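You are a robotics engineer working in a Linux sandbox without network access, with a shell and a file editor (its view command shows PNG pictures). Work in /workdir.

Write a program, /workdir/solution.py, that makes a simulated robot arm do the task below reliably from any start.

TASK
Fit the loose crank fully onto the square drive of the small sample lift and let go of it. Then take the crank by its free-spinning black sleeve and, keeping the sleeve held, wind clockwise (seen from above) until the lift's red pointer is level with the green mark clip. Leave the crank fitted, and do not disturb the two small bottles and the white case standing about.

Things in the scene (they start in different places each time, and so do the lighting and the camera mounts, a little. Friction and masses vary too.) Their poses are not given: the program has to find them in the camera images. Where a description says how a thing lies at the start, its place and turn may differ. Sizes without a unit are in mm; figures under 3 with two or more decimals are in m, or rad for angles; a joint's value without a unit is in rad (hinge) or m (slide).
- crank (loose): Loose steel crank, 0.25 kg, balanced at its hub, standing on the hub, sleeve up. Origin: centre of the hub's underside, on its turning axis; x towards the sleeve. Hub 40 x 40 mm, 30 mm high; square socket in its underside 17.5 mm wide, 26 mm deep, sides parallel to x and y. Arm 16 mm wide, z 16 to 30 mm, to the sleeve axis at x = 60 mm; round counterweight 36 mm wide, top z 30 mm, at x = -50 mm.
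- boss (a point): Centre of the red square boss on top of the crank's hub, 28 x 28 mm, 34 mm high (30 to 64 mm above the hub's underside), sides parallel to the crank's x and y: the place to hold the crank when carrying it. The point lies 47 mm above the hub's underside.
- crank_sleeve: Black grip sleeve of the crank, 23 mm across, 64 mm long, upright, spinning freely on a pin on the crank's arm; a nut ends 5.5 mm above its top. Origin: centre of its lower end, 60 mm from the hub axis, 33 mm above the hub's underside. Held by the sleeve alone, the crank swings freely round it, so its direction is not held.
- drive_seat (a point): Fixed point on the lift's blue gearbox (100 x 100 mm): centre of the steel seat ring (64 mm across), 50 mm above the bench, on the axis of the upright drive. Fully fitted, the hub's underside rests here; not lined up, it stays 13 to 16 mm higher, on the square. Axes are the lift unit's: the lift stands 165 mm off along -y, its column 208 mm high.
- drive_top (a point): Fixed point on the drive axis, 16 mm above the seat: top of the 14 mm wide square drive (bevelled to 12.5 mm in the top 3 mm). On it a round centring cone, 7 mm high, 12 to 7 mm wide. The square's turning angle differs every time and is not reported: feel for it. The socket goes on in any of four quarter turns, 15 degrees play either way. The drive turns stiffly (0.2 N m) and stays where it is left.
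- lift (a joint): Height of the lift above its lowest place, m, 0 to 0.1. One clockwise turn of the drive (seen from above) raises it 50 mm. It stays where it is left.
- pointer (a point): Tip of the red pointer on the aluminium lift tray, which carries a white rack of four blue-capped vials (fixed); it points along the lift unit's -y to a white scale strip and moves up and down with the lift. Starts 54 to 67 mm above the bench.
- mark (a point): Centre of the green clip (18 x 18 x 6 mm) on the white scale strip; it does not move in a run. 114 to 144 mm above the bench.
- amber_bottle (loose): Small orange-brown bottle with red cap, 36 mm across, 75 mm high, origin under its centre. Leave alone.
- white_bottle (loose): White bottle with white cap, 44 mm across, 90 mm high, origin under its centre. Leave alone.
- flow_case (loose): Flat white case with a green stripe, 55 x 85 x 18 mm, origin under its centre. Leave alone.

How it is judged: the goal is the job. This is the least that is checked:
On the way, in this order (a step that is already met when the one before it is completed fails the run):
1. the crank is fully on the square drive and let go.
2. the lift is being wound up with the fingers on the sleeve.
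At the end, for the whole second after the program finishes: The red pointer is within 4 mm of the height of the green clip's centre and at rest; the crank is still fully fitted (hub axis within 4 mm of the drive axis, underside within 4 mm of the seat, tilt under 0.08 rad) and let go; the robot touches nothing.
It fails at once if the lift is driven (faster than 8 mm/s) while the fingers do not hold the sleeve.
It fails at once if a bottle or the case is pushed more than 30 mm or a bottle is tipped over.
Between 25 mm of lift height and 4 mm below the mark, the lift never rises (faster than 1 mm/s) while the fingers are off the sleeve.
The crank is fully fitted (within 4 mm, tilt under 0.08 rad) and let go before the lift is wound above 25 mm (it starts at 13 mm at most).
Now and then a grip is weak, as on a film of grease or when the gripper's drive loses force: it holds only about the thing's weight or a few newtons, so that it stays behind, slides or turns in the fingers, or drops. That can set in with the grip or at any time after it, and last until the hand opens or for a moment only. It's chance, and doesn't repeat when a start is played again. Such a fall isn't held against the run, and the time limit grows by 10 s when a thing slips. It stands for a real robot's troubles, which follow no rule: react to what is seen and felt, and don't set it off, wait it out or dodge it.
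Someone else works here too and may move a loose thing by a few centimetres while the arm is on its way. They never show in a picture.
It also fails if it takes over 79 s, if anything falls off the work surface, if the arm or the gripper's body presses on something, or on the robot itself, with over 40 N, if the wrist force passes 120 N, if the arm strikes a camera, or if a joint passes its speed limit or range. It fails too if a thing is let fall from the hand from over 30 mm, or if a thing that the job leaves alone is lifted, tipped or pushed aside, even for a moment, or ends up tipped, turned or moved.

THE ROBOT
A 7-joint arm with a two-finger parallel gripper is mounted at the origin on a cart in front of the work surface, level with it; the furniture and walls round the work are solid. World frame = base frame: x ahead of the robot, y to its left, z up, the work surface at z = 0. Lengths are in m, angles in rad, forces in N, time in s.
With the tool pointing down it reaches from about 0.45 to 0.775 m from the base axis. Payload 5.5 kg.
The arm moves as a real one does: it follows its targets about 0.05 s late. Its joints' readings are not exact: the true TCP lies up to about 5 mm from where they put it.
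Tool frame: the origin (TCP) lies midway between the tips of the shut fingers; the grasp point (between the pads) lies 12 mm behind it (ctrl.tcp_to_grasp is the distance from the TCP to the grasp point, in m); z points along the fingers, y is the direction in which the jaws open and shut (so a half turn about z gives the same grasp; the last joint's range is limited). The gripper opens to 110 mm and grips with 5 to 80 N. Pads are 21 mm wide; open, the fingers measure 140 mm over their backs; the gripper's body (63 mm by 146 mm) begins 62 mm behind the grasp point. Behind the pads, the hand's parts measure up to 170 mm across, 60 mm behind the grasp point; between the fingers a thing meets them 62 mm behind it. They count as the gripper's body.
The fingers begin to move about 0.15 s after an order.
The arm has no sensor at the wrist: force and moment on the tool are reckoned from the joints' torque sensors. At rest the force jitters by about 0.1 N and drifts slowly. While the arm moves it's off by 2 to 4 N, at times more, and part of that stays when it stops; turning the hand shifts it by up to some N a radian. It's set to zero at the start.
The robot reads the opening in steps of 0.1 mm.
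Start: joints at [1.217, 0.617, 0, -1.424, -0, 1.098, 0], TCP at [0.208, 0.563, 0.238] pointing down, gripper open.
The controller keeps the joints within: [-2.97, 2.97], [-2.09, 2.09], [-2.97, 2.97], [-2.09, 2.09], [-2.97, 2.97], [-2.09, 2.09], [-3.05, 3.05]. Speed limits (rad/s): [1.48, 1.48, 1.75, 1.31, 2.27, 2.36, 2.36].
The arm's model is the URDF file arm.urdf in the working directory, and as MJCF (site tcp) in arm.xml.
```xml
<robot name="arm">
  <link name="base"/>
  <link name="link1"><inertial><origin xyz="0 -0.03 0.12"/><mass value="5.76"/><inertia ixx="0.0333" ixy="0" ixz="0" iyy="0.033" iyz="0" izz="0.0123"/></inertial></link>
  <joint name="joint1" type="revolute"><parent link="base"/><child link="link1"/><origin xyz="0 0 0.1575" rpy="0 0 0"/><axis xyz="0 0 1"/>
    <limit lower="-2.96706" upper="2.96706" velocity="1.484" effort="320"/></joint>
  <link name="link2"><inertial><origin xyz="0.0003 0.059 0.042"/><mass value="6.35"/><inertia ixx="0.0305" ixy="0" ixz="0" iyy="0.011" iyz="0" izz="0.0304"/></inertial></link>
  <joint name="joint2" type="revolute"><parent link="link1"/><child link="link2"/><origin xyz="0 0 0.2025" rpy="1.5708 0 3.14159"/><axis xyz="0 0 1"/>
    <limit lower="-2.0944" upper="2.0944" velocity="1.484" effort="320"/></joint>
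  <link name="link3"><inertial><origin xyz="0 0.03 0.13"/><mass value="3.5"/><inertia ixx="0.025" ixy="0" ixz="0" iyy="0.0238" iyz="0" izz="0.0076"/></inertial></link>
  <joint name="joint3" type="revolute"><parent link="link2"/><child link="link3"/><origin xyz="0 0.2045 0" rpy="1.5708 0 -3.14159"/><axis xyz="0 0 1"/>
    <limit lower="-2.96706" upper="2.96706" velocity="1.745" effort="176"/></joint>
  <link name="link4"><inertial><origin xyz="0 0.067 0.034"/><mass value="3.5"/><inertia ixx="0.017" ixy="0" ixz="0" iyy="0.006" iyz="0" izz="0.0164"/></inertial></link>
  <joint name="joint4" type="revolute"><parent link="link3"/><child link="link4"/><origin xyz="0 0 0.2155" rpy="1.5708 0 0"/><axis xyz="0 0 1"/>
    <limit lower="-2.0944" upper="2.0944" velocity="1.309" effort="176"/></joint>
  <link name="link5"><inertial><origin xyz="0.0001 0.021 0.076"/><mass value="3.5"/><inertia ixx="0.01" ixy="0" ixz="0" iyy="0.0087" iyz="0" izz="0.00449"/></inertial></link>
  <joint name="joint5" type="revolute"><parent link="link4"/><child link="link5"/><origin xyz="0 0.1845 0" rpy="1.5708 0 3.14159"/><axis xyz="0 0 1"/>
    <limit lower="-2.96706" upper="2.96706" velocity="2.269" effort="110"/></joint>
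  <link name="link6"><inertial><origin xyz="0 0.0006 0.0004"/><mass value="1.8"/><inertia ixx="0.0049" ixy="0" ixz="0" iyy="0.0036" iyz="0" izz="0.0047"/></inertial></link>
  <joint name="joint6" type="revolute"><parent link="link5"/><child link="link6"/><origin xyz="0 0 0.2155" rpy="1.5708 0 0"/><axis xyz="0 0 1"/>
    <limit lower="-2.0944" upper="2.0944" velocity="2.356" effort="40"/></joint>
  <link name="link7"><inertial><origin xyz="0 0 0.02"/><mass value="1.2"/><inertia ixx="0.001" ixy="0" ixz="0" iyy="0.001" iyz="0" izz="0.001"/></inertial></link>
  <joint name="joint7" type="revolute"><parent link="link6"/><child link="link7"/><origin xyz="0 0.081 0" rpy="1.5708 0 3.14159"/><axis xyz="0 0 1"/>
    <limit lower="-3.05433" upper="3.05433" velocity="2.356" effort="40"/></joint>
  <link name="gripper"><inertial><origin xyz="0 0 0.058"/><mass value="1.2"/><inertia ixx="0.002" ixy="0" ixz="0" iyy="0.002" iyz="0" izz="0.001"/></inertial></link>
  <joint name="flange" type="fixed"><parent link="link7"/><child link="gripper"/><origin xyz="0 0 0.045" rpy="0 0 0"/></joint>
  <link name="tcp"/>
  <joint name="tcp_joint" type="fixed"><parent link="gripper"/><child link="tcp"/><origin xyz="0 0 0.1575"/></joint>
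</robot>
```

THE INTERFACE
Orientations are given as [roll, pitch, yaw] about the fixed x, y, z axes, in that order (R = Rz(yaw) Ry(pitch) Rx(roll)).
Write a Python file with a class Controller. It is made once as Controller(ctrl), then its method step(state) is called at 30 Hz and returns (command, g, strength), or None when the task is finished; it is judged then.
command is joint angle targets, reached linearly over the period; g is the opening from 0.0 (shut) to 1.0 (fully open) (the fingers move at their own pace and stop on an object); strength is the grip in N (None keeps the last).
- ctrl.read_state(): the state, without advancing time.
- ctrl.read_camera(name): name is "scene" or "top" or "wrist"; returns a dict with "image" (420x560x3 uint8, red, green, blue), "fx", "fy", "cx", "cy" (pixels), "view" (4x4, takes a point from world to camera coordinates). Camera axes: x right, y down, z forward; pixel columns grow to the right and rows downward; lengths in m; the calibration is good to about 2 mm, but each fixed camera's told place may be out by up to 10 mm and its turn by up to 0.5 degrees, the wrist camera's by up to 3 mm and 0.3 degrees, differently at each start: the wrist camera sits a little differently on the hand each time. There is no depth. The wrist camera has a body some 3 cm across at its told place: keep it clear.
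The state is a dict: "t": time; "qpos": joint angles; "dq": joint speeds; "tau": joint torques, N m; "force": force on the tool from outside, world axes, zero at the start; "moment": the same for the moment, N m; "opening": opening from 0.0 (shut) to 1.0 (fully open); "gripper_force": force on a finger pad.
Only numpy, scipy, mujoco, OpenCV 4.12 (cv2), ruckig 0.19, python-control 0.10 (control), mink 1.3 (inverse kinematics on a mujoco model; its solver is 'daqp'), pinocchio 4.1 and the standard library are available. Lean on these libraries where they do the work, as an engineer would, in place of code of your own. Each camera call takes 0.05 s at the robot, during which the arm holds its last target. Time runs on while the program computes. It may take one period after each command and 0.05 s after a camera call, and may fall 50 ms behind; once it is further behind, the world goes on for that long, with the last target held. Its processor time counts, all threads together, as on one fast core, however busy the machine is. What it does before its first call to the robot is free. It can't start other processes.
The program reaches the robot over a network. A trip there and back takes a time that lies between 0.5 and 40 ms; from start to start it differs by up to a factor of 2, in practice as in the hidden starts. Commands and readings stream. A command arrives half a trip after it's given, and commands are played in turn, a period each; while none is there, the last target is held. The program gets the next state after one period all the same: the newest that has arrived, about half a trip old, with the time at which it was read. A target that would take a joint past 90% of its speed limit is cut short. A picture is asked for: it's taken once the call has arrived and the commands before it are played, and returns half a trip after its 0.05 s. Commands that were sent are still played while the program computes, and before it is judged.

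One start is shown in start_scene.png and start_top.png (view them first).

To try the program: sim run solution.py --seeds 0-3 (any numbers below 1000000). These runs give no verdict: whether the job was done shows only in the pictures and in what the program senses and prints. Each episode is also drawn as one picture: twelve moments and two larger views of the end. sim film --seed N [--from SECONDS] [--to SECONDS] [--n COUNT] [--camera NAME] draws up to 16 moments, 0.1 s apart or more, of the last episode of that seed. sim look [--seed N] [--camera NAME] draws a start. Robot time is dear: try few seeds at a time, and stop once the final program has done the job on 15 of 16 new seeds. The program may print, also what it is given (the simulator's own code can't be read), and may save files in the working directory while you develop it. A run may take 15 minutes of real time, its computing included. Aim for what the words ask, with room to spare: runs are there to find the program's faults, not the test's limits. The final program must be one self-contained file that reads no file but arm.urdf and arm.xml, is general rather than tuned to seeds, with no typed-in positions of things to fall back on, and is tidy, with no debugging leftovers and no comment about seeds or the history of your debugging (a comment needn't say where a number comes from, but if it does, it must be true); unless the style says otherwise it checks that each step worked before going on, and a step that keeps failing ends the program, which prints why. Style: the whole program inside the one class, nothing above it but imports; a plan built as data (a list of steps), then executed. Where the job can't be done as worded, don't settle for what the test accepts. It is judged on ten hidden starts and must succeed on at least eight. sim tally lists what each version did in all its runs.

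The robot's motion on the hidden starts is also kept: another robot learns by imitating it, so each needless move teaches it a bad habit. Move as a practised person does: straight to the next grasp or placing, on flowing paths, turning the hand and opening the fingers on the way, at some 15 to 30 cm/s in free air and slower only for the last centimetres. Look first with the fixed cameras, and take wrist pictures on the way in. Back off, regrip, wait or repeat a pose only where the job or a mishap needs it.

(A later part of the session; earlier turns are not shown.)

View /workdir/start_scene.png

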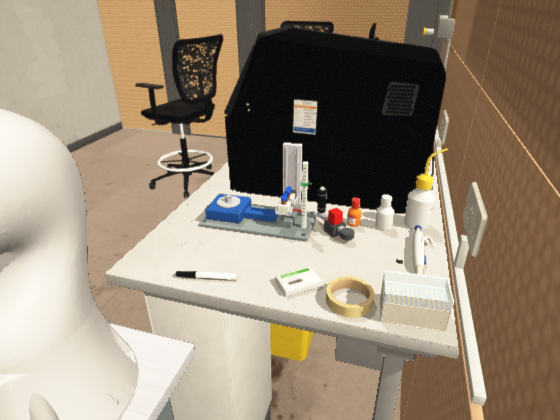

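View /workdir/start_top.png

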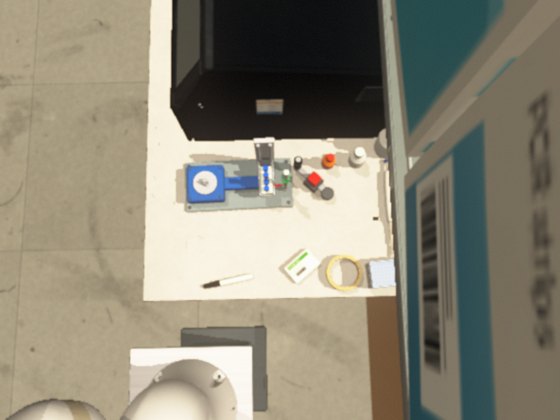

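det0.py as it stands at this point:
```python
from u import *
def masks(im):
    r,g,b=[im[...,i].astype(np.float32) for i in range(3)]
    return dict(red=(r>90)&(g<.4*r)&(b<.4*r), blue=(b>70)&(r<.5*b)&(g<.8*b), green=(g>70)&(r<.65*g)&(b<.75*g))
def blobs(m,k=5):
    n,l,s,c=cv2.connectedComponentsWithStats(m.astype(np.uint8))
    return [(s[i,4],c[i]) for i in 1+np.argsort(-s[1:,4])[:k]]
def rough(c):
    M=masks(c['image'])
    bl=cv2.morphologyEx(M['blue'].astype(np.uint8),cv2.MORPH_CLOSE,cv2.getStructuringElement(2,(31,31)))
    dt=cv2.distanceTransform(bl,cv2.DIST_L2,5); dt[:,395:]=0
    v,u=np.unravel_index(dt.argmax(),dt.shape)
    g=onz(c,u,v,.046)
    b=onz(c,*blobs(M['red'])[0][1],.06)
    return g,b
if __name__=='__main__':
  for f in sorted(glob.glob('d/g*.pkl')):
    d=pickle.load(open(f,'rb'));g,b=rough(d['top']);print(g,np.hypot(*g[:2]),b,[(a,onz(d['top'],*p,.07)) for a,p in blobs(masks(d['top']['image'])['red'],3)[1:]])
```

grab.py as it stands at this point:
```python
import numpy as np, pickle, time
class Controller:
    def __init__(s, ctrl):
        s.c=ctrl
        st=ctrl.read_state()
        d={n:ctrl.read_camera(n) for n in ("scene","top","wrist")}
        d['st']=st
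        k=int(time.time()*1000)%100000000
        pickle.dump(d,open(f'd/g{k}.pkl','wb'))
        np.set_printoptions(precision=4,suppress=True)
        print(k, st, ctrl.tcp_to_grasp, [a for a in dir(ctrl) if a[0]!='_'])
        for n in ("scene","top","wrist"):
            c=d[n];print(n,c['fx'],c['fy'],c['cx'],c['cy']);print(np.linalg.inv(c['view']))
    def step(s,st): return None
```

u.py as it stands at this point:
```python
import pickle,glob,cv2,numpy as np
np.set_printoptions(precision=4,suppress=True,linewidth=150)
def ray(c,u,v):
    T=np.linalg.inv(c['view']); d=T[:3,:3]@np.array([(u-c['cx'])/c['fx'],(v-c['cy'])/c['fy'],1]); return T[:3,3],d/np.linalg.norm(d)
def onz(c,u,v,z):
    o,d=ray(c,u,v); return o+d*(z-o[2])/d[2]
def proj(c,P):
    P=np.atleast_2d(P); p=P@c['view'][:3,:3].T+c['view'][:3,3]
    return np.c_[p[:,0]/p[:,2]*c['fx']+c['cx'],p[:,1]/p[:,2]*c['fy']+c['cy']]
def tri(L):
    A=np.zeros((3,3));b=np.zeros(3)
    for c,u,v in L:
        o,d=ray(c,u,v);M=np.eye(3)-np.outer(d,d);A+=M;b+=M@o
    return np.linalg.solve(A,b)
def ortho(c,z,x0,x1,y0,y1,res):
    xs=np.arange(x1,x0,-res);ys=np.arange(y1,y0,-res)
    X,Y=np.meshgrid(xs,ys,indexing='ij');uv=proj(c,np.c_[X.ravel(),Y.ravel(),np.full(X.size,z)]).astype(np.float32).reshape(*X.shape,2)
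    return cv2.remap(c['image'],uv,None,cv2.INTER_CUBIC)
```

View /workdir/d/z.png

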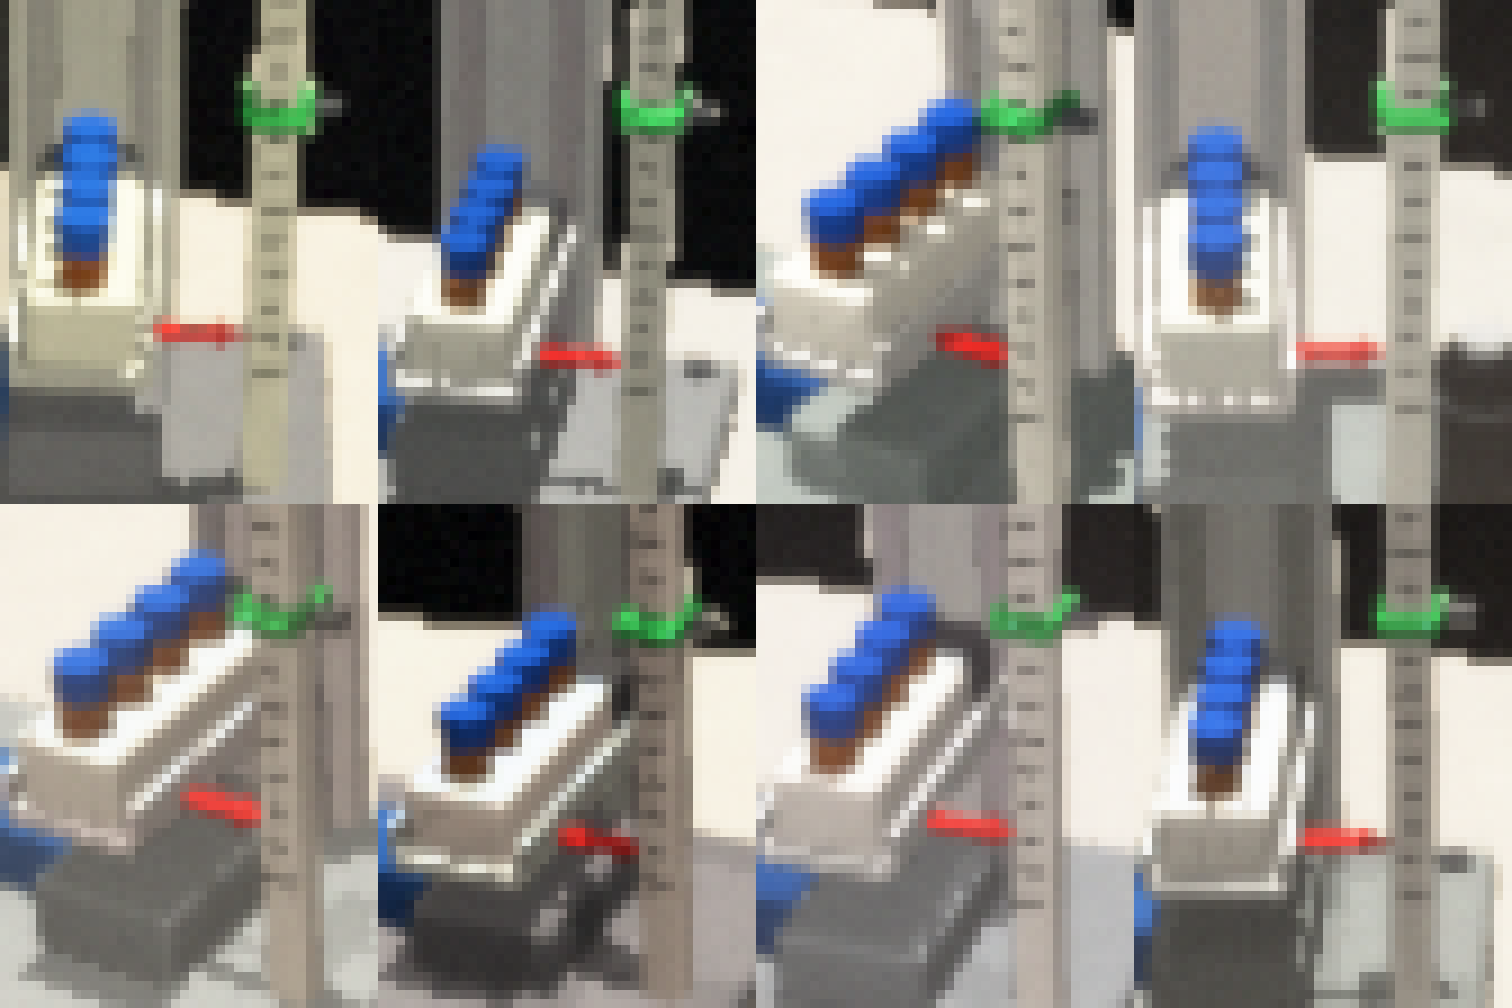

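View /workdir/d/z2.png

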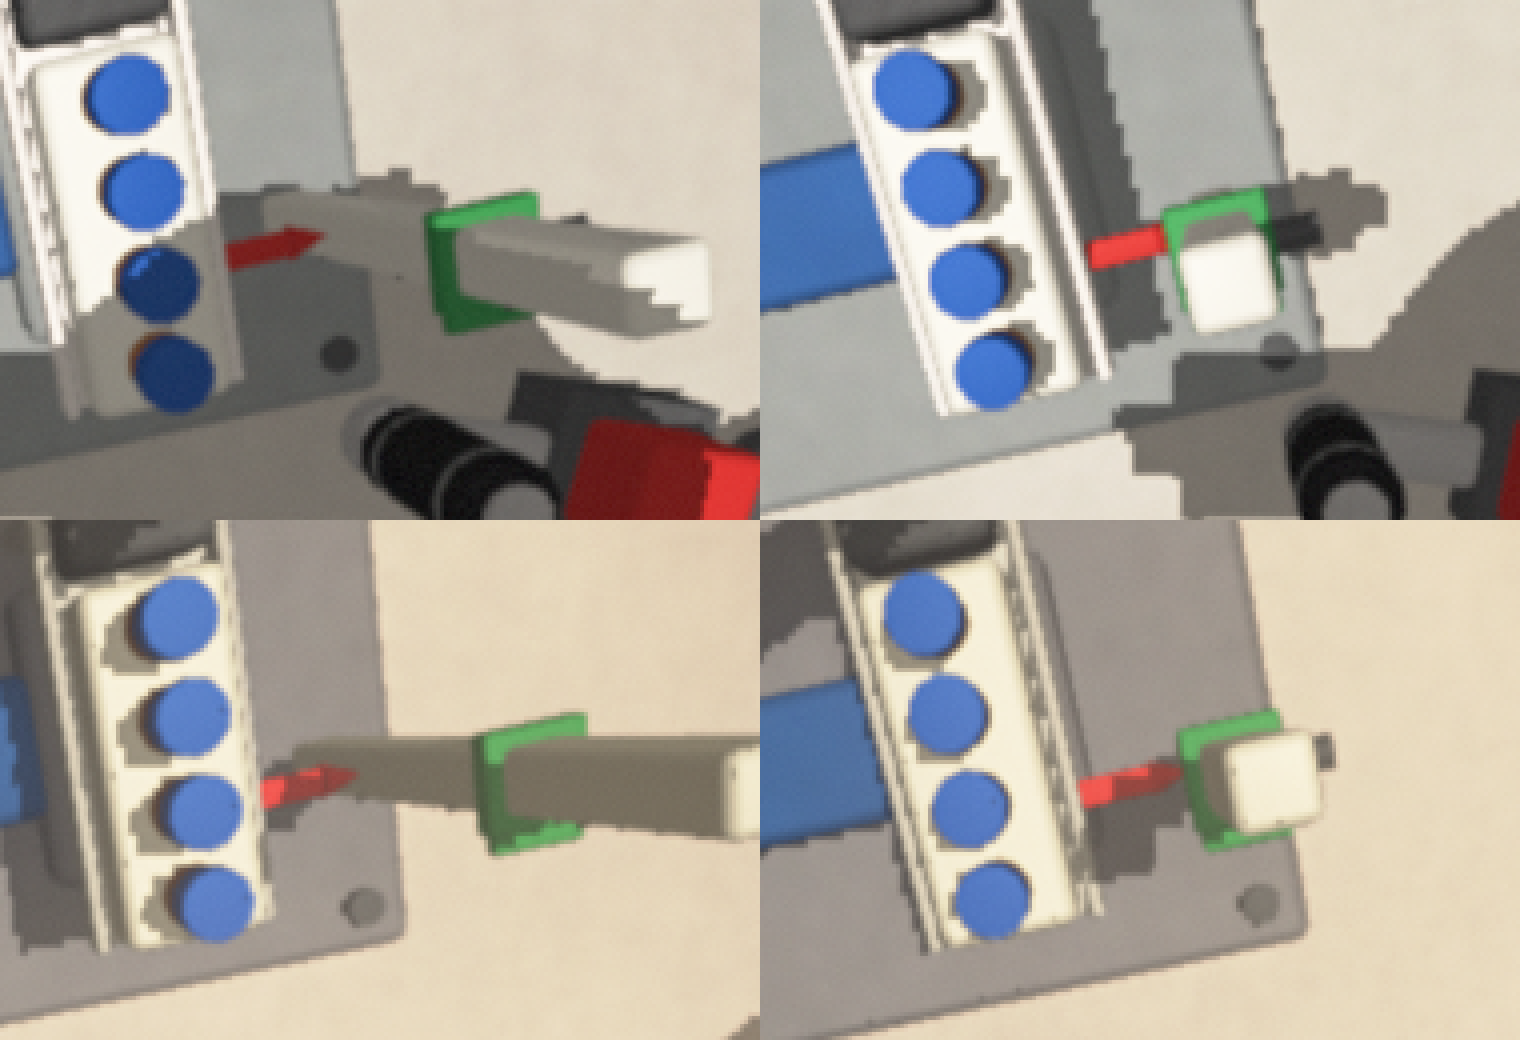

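```bash
cd /workdir; cat > geo.py <<'E'
from det0 import *
from scipy.optimize import least_squares
def ring(c,g):
    im=c['image'].astype(np.float32); bl=(im[...,2]-im[...,0])/(im[...,2]+im[...,0]+10)
    for it in range(2):
        a=np.linspace(0,2*np.pi,90,endpoint=False); r=np.linspace(.02,.044,97)
        P=np.stack([g[0]+np.outer(np.cos(a),r),g[1]+np.outer(np.sin(a),r),np.full((90,97),.05)],-1)
        uv=proj(c,P.reshape(-1,3)).reshape(90,97,2).astype(np.float32); s=cv2.remap(bl,uv,None,1)
        i=(s>.18).argmax(1); E=P[np.arange(90),i,:2]
        x=least_squares(lambda x:np.hypot(*(E-x[:2]).T)-x[2],[g[0],g[1],.032],loss='soft_l1',f_scale=3e-4).x; g=x
    return x
for k,pts in (('4791',dict(tip=((322,237),None),top=((666,274),(1232,285)),c1=((537,193),(1261,188)),c2=((426,213),(1164,209)))),
              ('5120',dict(tip=((358,775),(1185,770)),top=(None,None),c1=((587,712),(1277,711)),c2=((477,734),(1178,731))))):
    P,L=pickle.load(open(f'd/f{k}.pkl','rb')); g,b=rough(P[0])
    for c in P[2:11]: print(c['p'],ring(c,g), np.linalg.inv(c['view'])[:3,3])
    print('top',ring(P[0],g))
    o=ring(P[7],g)
    caps=[]
    for c in (P[9],P[11]):
        B=[p for a,p in blobs(masks(c['image'])['blue'],8) if 200<a<450]; caps.append(sorted(B,key=lambda p:p[1]))
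    C=np.array([tri([(P[9],*a),(P[11],*b)]) for a,b in zip(*caps)]); d=C.mean(0)[:2]-o[:2]; print(np.degrees(np.arctan2(*(C[0]-C[3])[1::-1])),np.degrees(np.arctan2(d[0],-d[1])))
    yaw=np.arctan2(*(C[0]-C[3])[1::-1]); R=np.array([[np.cos(yaw),np.sin(yaw),0],[-np.sin(yaw),np.cos(yaw),0],[0,0,1]]); loc=lambda p:R@(p-[o[0],o[1],0])
    print([loc(x) for x in C])
    offs={'4791':((310,70),(170,70),0),'5120':((320,50),(190,50),520)}[k]
    for n,(a,b) in pts.items():
        if a and b: print(n,loc(tri([(P[9],offs[0][0]+a[0]/4-.5,offs[0][1]+(a[1]-offs[2])/4-.5),(P[11],offs[1][0]+(b[0]-760)/4-.5,offs[1][1]+(b[1]-offs[2])/4-.5)])))
    if k=='4791':
        print('colbolt',loc(tri([(P[9],335,29),(P[11],113,27)])),loc(tri([(P[9],402,12),(P[11],177,10)])))
        for u,v in((101,96),(146,224)): print('plate',loc(onz(P[9],u,v,.01)))
        for u,v in((282,25),(310,166)): print('plate',loc(onz(P[11],u,v,.01)))
    # timing
    t=np.array([l[0]['t'] for l in L]);F=np.array([l[0]['force'] for l in L]);print(F[::15].T.round(1)); print([ (round(l[0]['t'],2),round(l[0]['opening'],3),round(l[0]['gripper_force'],1)) for l in L[-44::3]])
E
python geo.py
```

```text
[ 0.4442  0.0474  0.195  -3.1416] [ 0.4716 -0.0958  0.0295] [0.5243 0.0608 0.3357]
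[ 0.4392 -0.1051  0.15   -3.1416] [ 0.4694 -0.0914  0.0323] [ 0.5189 -0.1027  0.2874]
[ 0.4392 -0.1051  0.125  -3.1416] [ 0.4694 -0.0916  0.0322] [ 0.5189 -0.1027  0.2654]
[ 0.4392 -0.1051  0.1    -3.1416] [ 0.4694 -0.0917  0.0323] [ 0.5189 -0.1027  0.2374]
[ 0.4392 -0.1051  0.17   -3.1416] [ 0.4693 -0.0914  0.0323] [ 0.5189 -0.1027  0.2991]
[ 0.4392 -0.1051  0.24   -3.1416] [ 0.4695 -0.0915  0.0321] [ 0.5189 -0.1027  0.3775]
[ 0.4392 -0.1551  0.24   -3.1416] [ 0.4697 -0.0913  0.0322] [ 0.5189 -0.1467  0.3774]
[ 0.4392 -0.2051  0.24   -3.1416] [ 0.4716 -0.0934  0.0308] [ 0.5189 -0.2027  0.3774]
[ 0.4392 -0.2551  0.24   -3.1416] [ 0.4705 -0.0908  0.0322] [ 0.5189 -0.2467  0.3774]
top [ 0.4785 -0.0902  0.033 ]
13.077948899823307 10.734622392082953
[array([ 0.0203, -0.1648,  0.1037]), array([ 0.0023, -0.1647,  0.1031]), array([-0.0157, -0.1648,  0.1032]), array([-0.0338, -0.1648,  0.1033])]
top [-0.0181 -0.2157  0.1914]
c1 [-0.0102 -0.2233  0.1378]
c2 [-0.0099 -0.2065  0.1331]
colbolt [ 0.0491 -0.1502  0.2042] [ 0.0489 -0.1804  0.2043]
plate [0.0715 0.0571 0.01  ]
plate [-0.0687  0.06    0.01  ]
plate [ 0.0697 -0.2331  0.01  ]
plate [-0.0688 -0.2318  0.01  ]
[[ 0.  -1.1  0.8  3.8  2.9  4.5  4.1  4.   3.9  3.9  4.6  4.2  4.   3.4  4.8  3.7  3.6  4.   4.1  3.4  3.   2.7  4.4  4.1  5.6  3.7  3.6  3.8]
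 [ 0.   1.8  0.8 -2.7 -3.7 -1.6 -2.6 -2.3 -2.8 -4.4 -3.8 -4.2 -4.6 -4.6 -4.8 -2.  -3.1 -1.6 -3.9 -3.7 -1.7  0.6 -3.8 -3.7 -6.1 -5.5 -5.5 -5.6]
 [ 0.  -0.6 -1.3 -0.  -1.6  0.2 -0.7 -0.3 -0.8  0.7 -0.7  0.9 -2.  -1.5 -3.  -0.2 -0.9 -0.5 -0.2 -1.1  0.3 -1.2 -1.2 -1.   0.1 -0.5 -0.3 -0.2]]
[(13.47, 1.0, 0.0), (13.57, 1.0, 0.0), (13.73, 1.0, 0.0), (13.83, 0.957, 0.0), (13.93, 0.648, 0.0), (14.03, 0.277, 0.0), (14.13, 0.038, 0.0), (14.23, 0.005, 0.0), (14.33, 0.004, 0.0), (14.43, 0.004, 0.0), (14.53, 0.004, 0.0), (14.63, 0.004, 0.0), (14.73, 0.004, 0.0), (14.83, 0.004, 0.0), (14.93, 0.004, 0.0)]
[ 0.477   0.0704  0.195  -3.1416] [ 0.5176 -0.0616  0.0326] [0.5571 0.0821 0.3357]
[ 0.472  -0.0592  0.15   -3.1416] [ 0.5186 -0.0614  0.0323] [ 0.5517 -0.0568  0.2874]
[ 0.472  -0.0592  0.125  -3.1416] [ 0.5186 -0.0614  0.0323] [ 0.5517 -0.0568  0.2654]
[ 0.472  -0.0592  0.1    -3.1416] [ 0.5187 -0.0615  0.0323] [ 0.5517 -0.0568  0.2374]
[ 0.472  -0.0592  0.17   -3.1416] [ 0.5185 -0.0613  0.0323] [ 0.5517 -0.0568  0.2991]
[ 0.472  -0.0592  0.24   -3.1416] [ 0.5183 -0.0612  0.0325] [ 0.5517 -0.0568  0.3775]
[ 0.472  -0.1092  0.24   -3.1416] [ 0.5187 -0.061   0.0325] [ 0.5517 -0.1008  0.3774]
[ 0.472  -0.1592  0.24   -3.1416] [ 0.519  -0.0609  0.0325] [ 0.5517 -0.1568  0.3774]
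[ 0.472  -0.2092  0.24   -3.1416] [ 0.5194 -0.0607  0.0326] [ 0.5518 -0.2008  0.3774]
top [ 0.5133 -0.0505  0.0327]
12.181458668238628 9.884740131447984
[array([ 0.0204, -0.165 ,  0.1006]), array([ 0.0023, -0.165 ,  0.1006]), array([-0.0156, -0.1649,  0.101 ]), array([-0.0336, -0.165 ,  0.1009])]
tip [-0.0187 -0.2085  0.061 ]
c1 [-0.01   -0.2234  0.1311]
c2 [-0.0098 -0.2064  0.1276]
[[ 0.  -0.7 -1.9 -3.5 -3.7 -2.8 -2.4 -3.7 -3.4 -3.7 -3.6 -4.4 -4.3 -4.2 -4.6 -3.1 -4.  -4.  -3.  -2.8 -2.8 -2.8 -4.1 -5.4 -3.5 -4.  -3.9 -4.1]
 [ 0.   2.   1.8  2.3 -0.3  3.   2.5  2.5  1.3  1.5  1.5  0.2  0.1  1.3  0.2  2.3  1.5  2.8  2.1  0.6  2.9  3.9 -0.2  2.1  0.1  2.   2.1  2. ]
 [ 0.  -0.4 -0.5  0.1 -0.6  0.2  0.4 -1.1 -0.1  2.1  2.4  2.1 -1.6  0.2 -1.3 -0.1 -0.4  1.   0.9 -1.1  0.7 -0.9  0.5  0.9 -0.   0.9  0.7  0.7]]
[(13.48, 1.0, 0.0), (13.58, 1.0, 0.0), (13.75, 1.0, 0.0), (13.85, 0.938, 0.0), (13.95, 0.618, 0.0), (14.05, 0.245, 0.0), (14.15, 0.031, 0.0), (14.25, 0.004, 0.0), (14.35, 0.004, 0.0), (14.45, 0.004, 0.0), (14.55, 0.004, 0.0), (14.65, 0.004, 0.0), (14.75, 0.004, 0.0), (14.85, 0.004, 0.0), (14.95, 0.004, 0.0)]
```

```bash
cd /workdir; sim run grab.py --seeds 8-31 >/dev/null; python -c "
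from u import *
fs=sorted(glob.glob('d/g*.pkl'))
D=[pickle.load(open(f,'rb')) for f in fs];print(len(D))
T=[ortho(d['top'],0.05,0.33,0.75,-0.55,0.1,0.002) for d in D[8:]]
cv2.imwrite('d/t.png',np.vstack([np.hstack(T[i:i+4]) for i in range(0,24,4)])[...,::-1])
T=[d['wrist']['image'][240:400] for d in D[:24]]
cv2.imwrite('d/w.png',np.vstack([np.hstack(T[i:i+3]) for i in range(0,24,3)])[...,::-1])
"
```

View /workdir/d/t.png

View /workdir/d/w.png

```text
32
```

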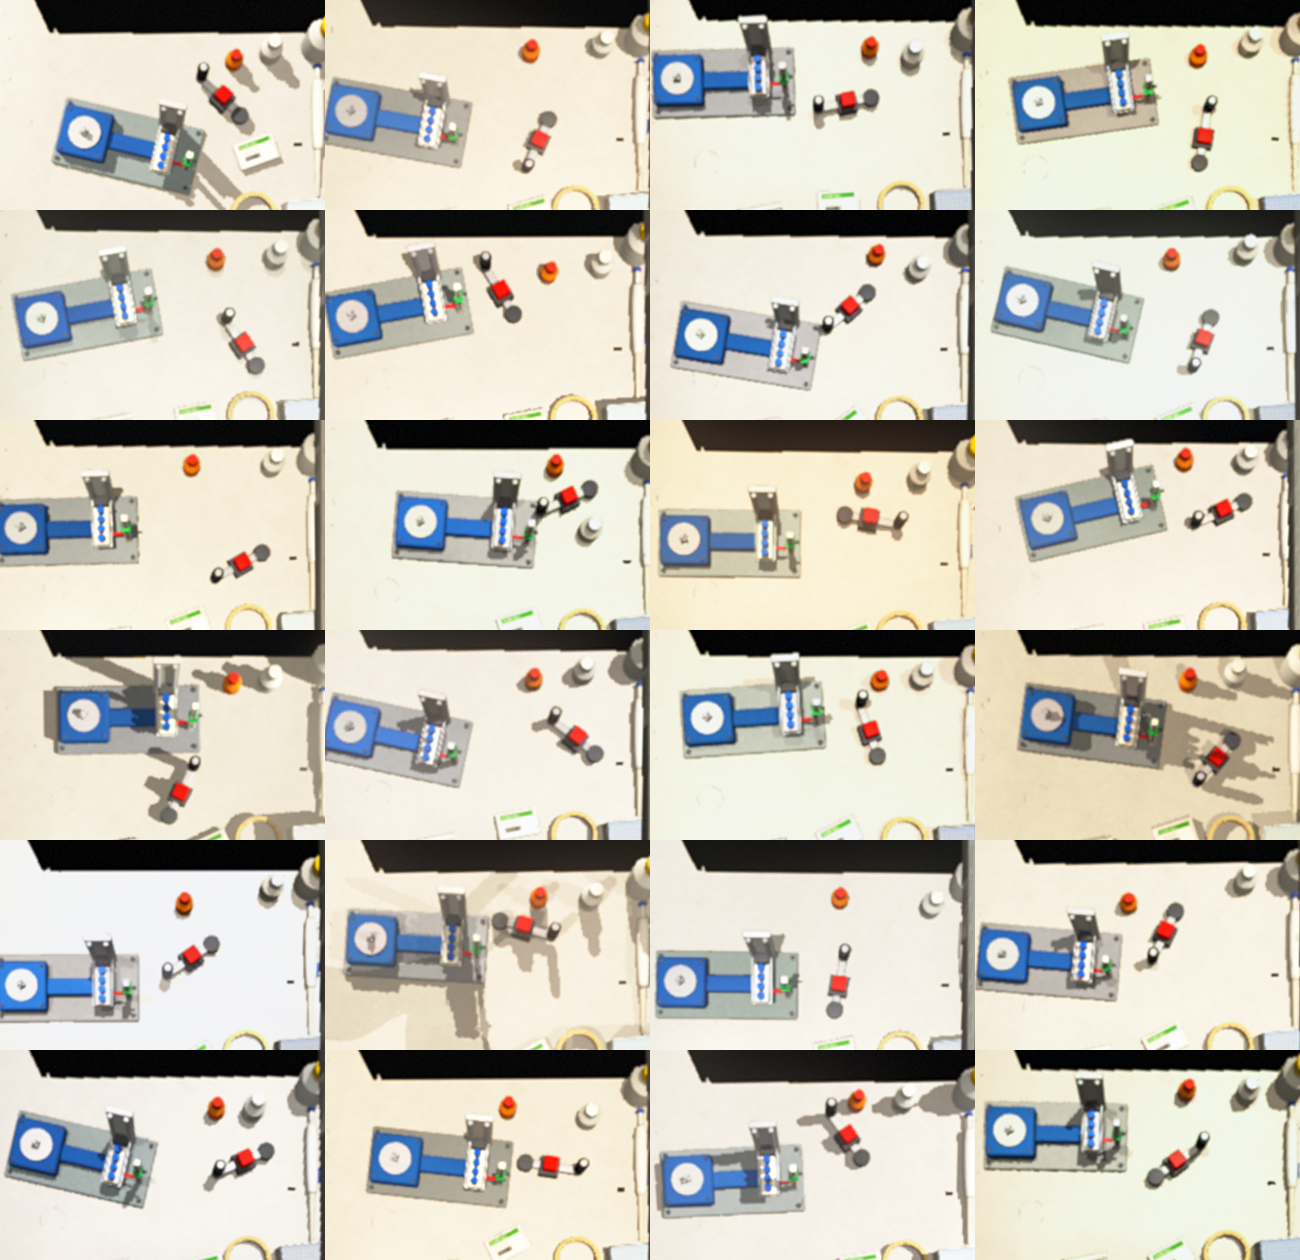

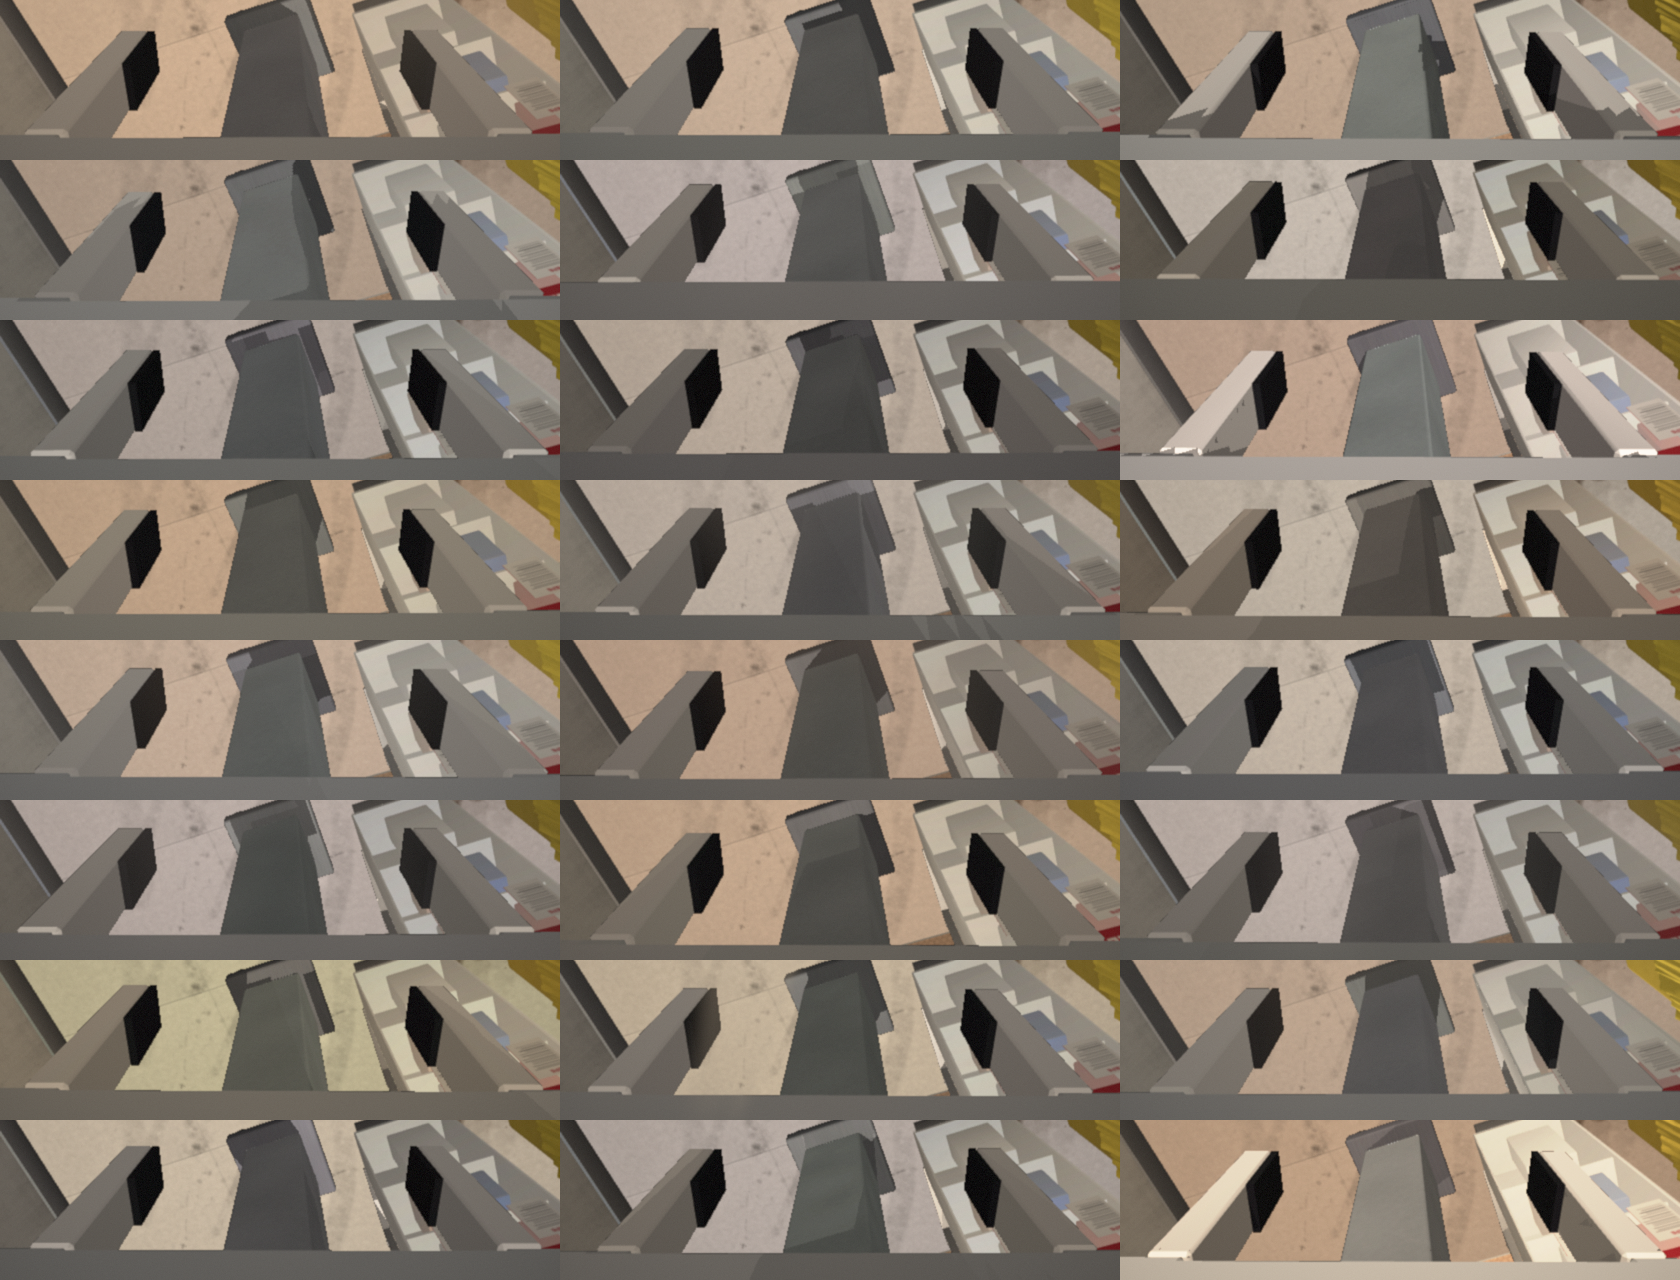

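```bash
cd /workdir; python -c "
from u import *
d=pickle.load(open('d/g16582346.pkl','rb'))
G=lambda im:(255*(im/255.)**.45).astype(np.uint8)
a=cv2.resize(G(d['scene']['image'])[0:230,200:480],None,fx=3,fy=3,interpolation=2);b=cv2.resize(G(d['top']['image'])[0:230,140:420],None,fx=3,fy=3,interpolation=2)
cv2.imwrite('d/z.png',np.hstack([a,b])[...,::-1])
cv2.imwrite('d/z2.png',cv2.resize(G(d['wrist']['image'])[250:400,10:210],None,fx=6,fy=6,interpolation=2)[...,::-1])
"
```

View /workdir/d/z.png

View /workdir/d/z2.png

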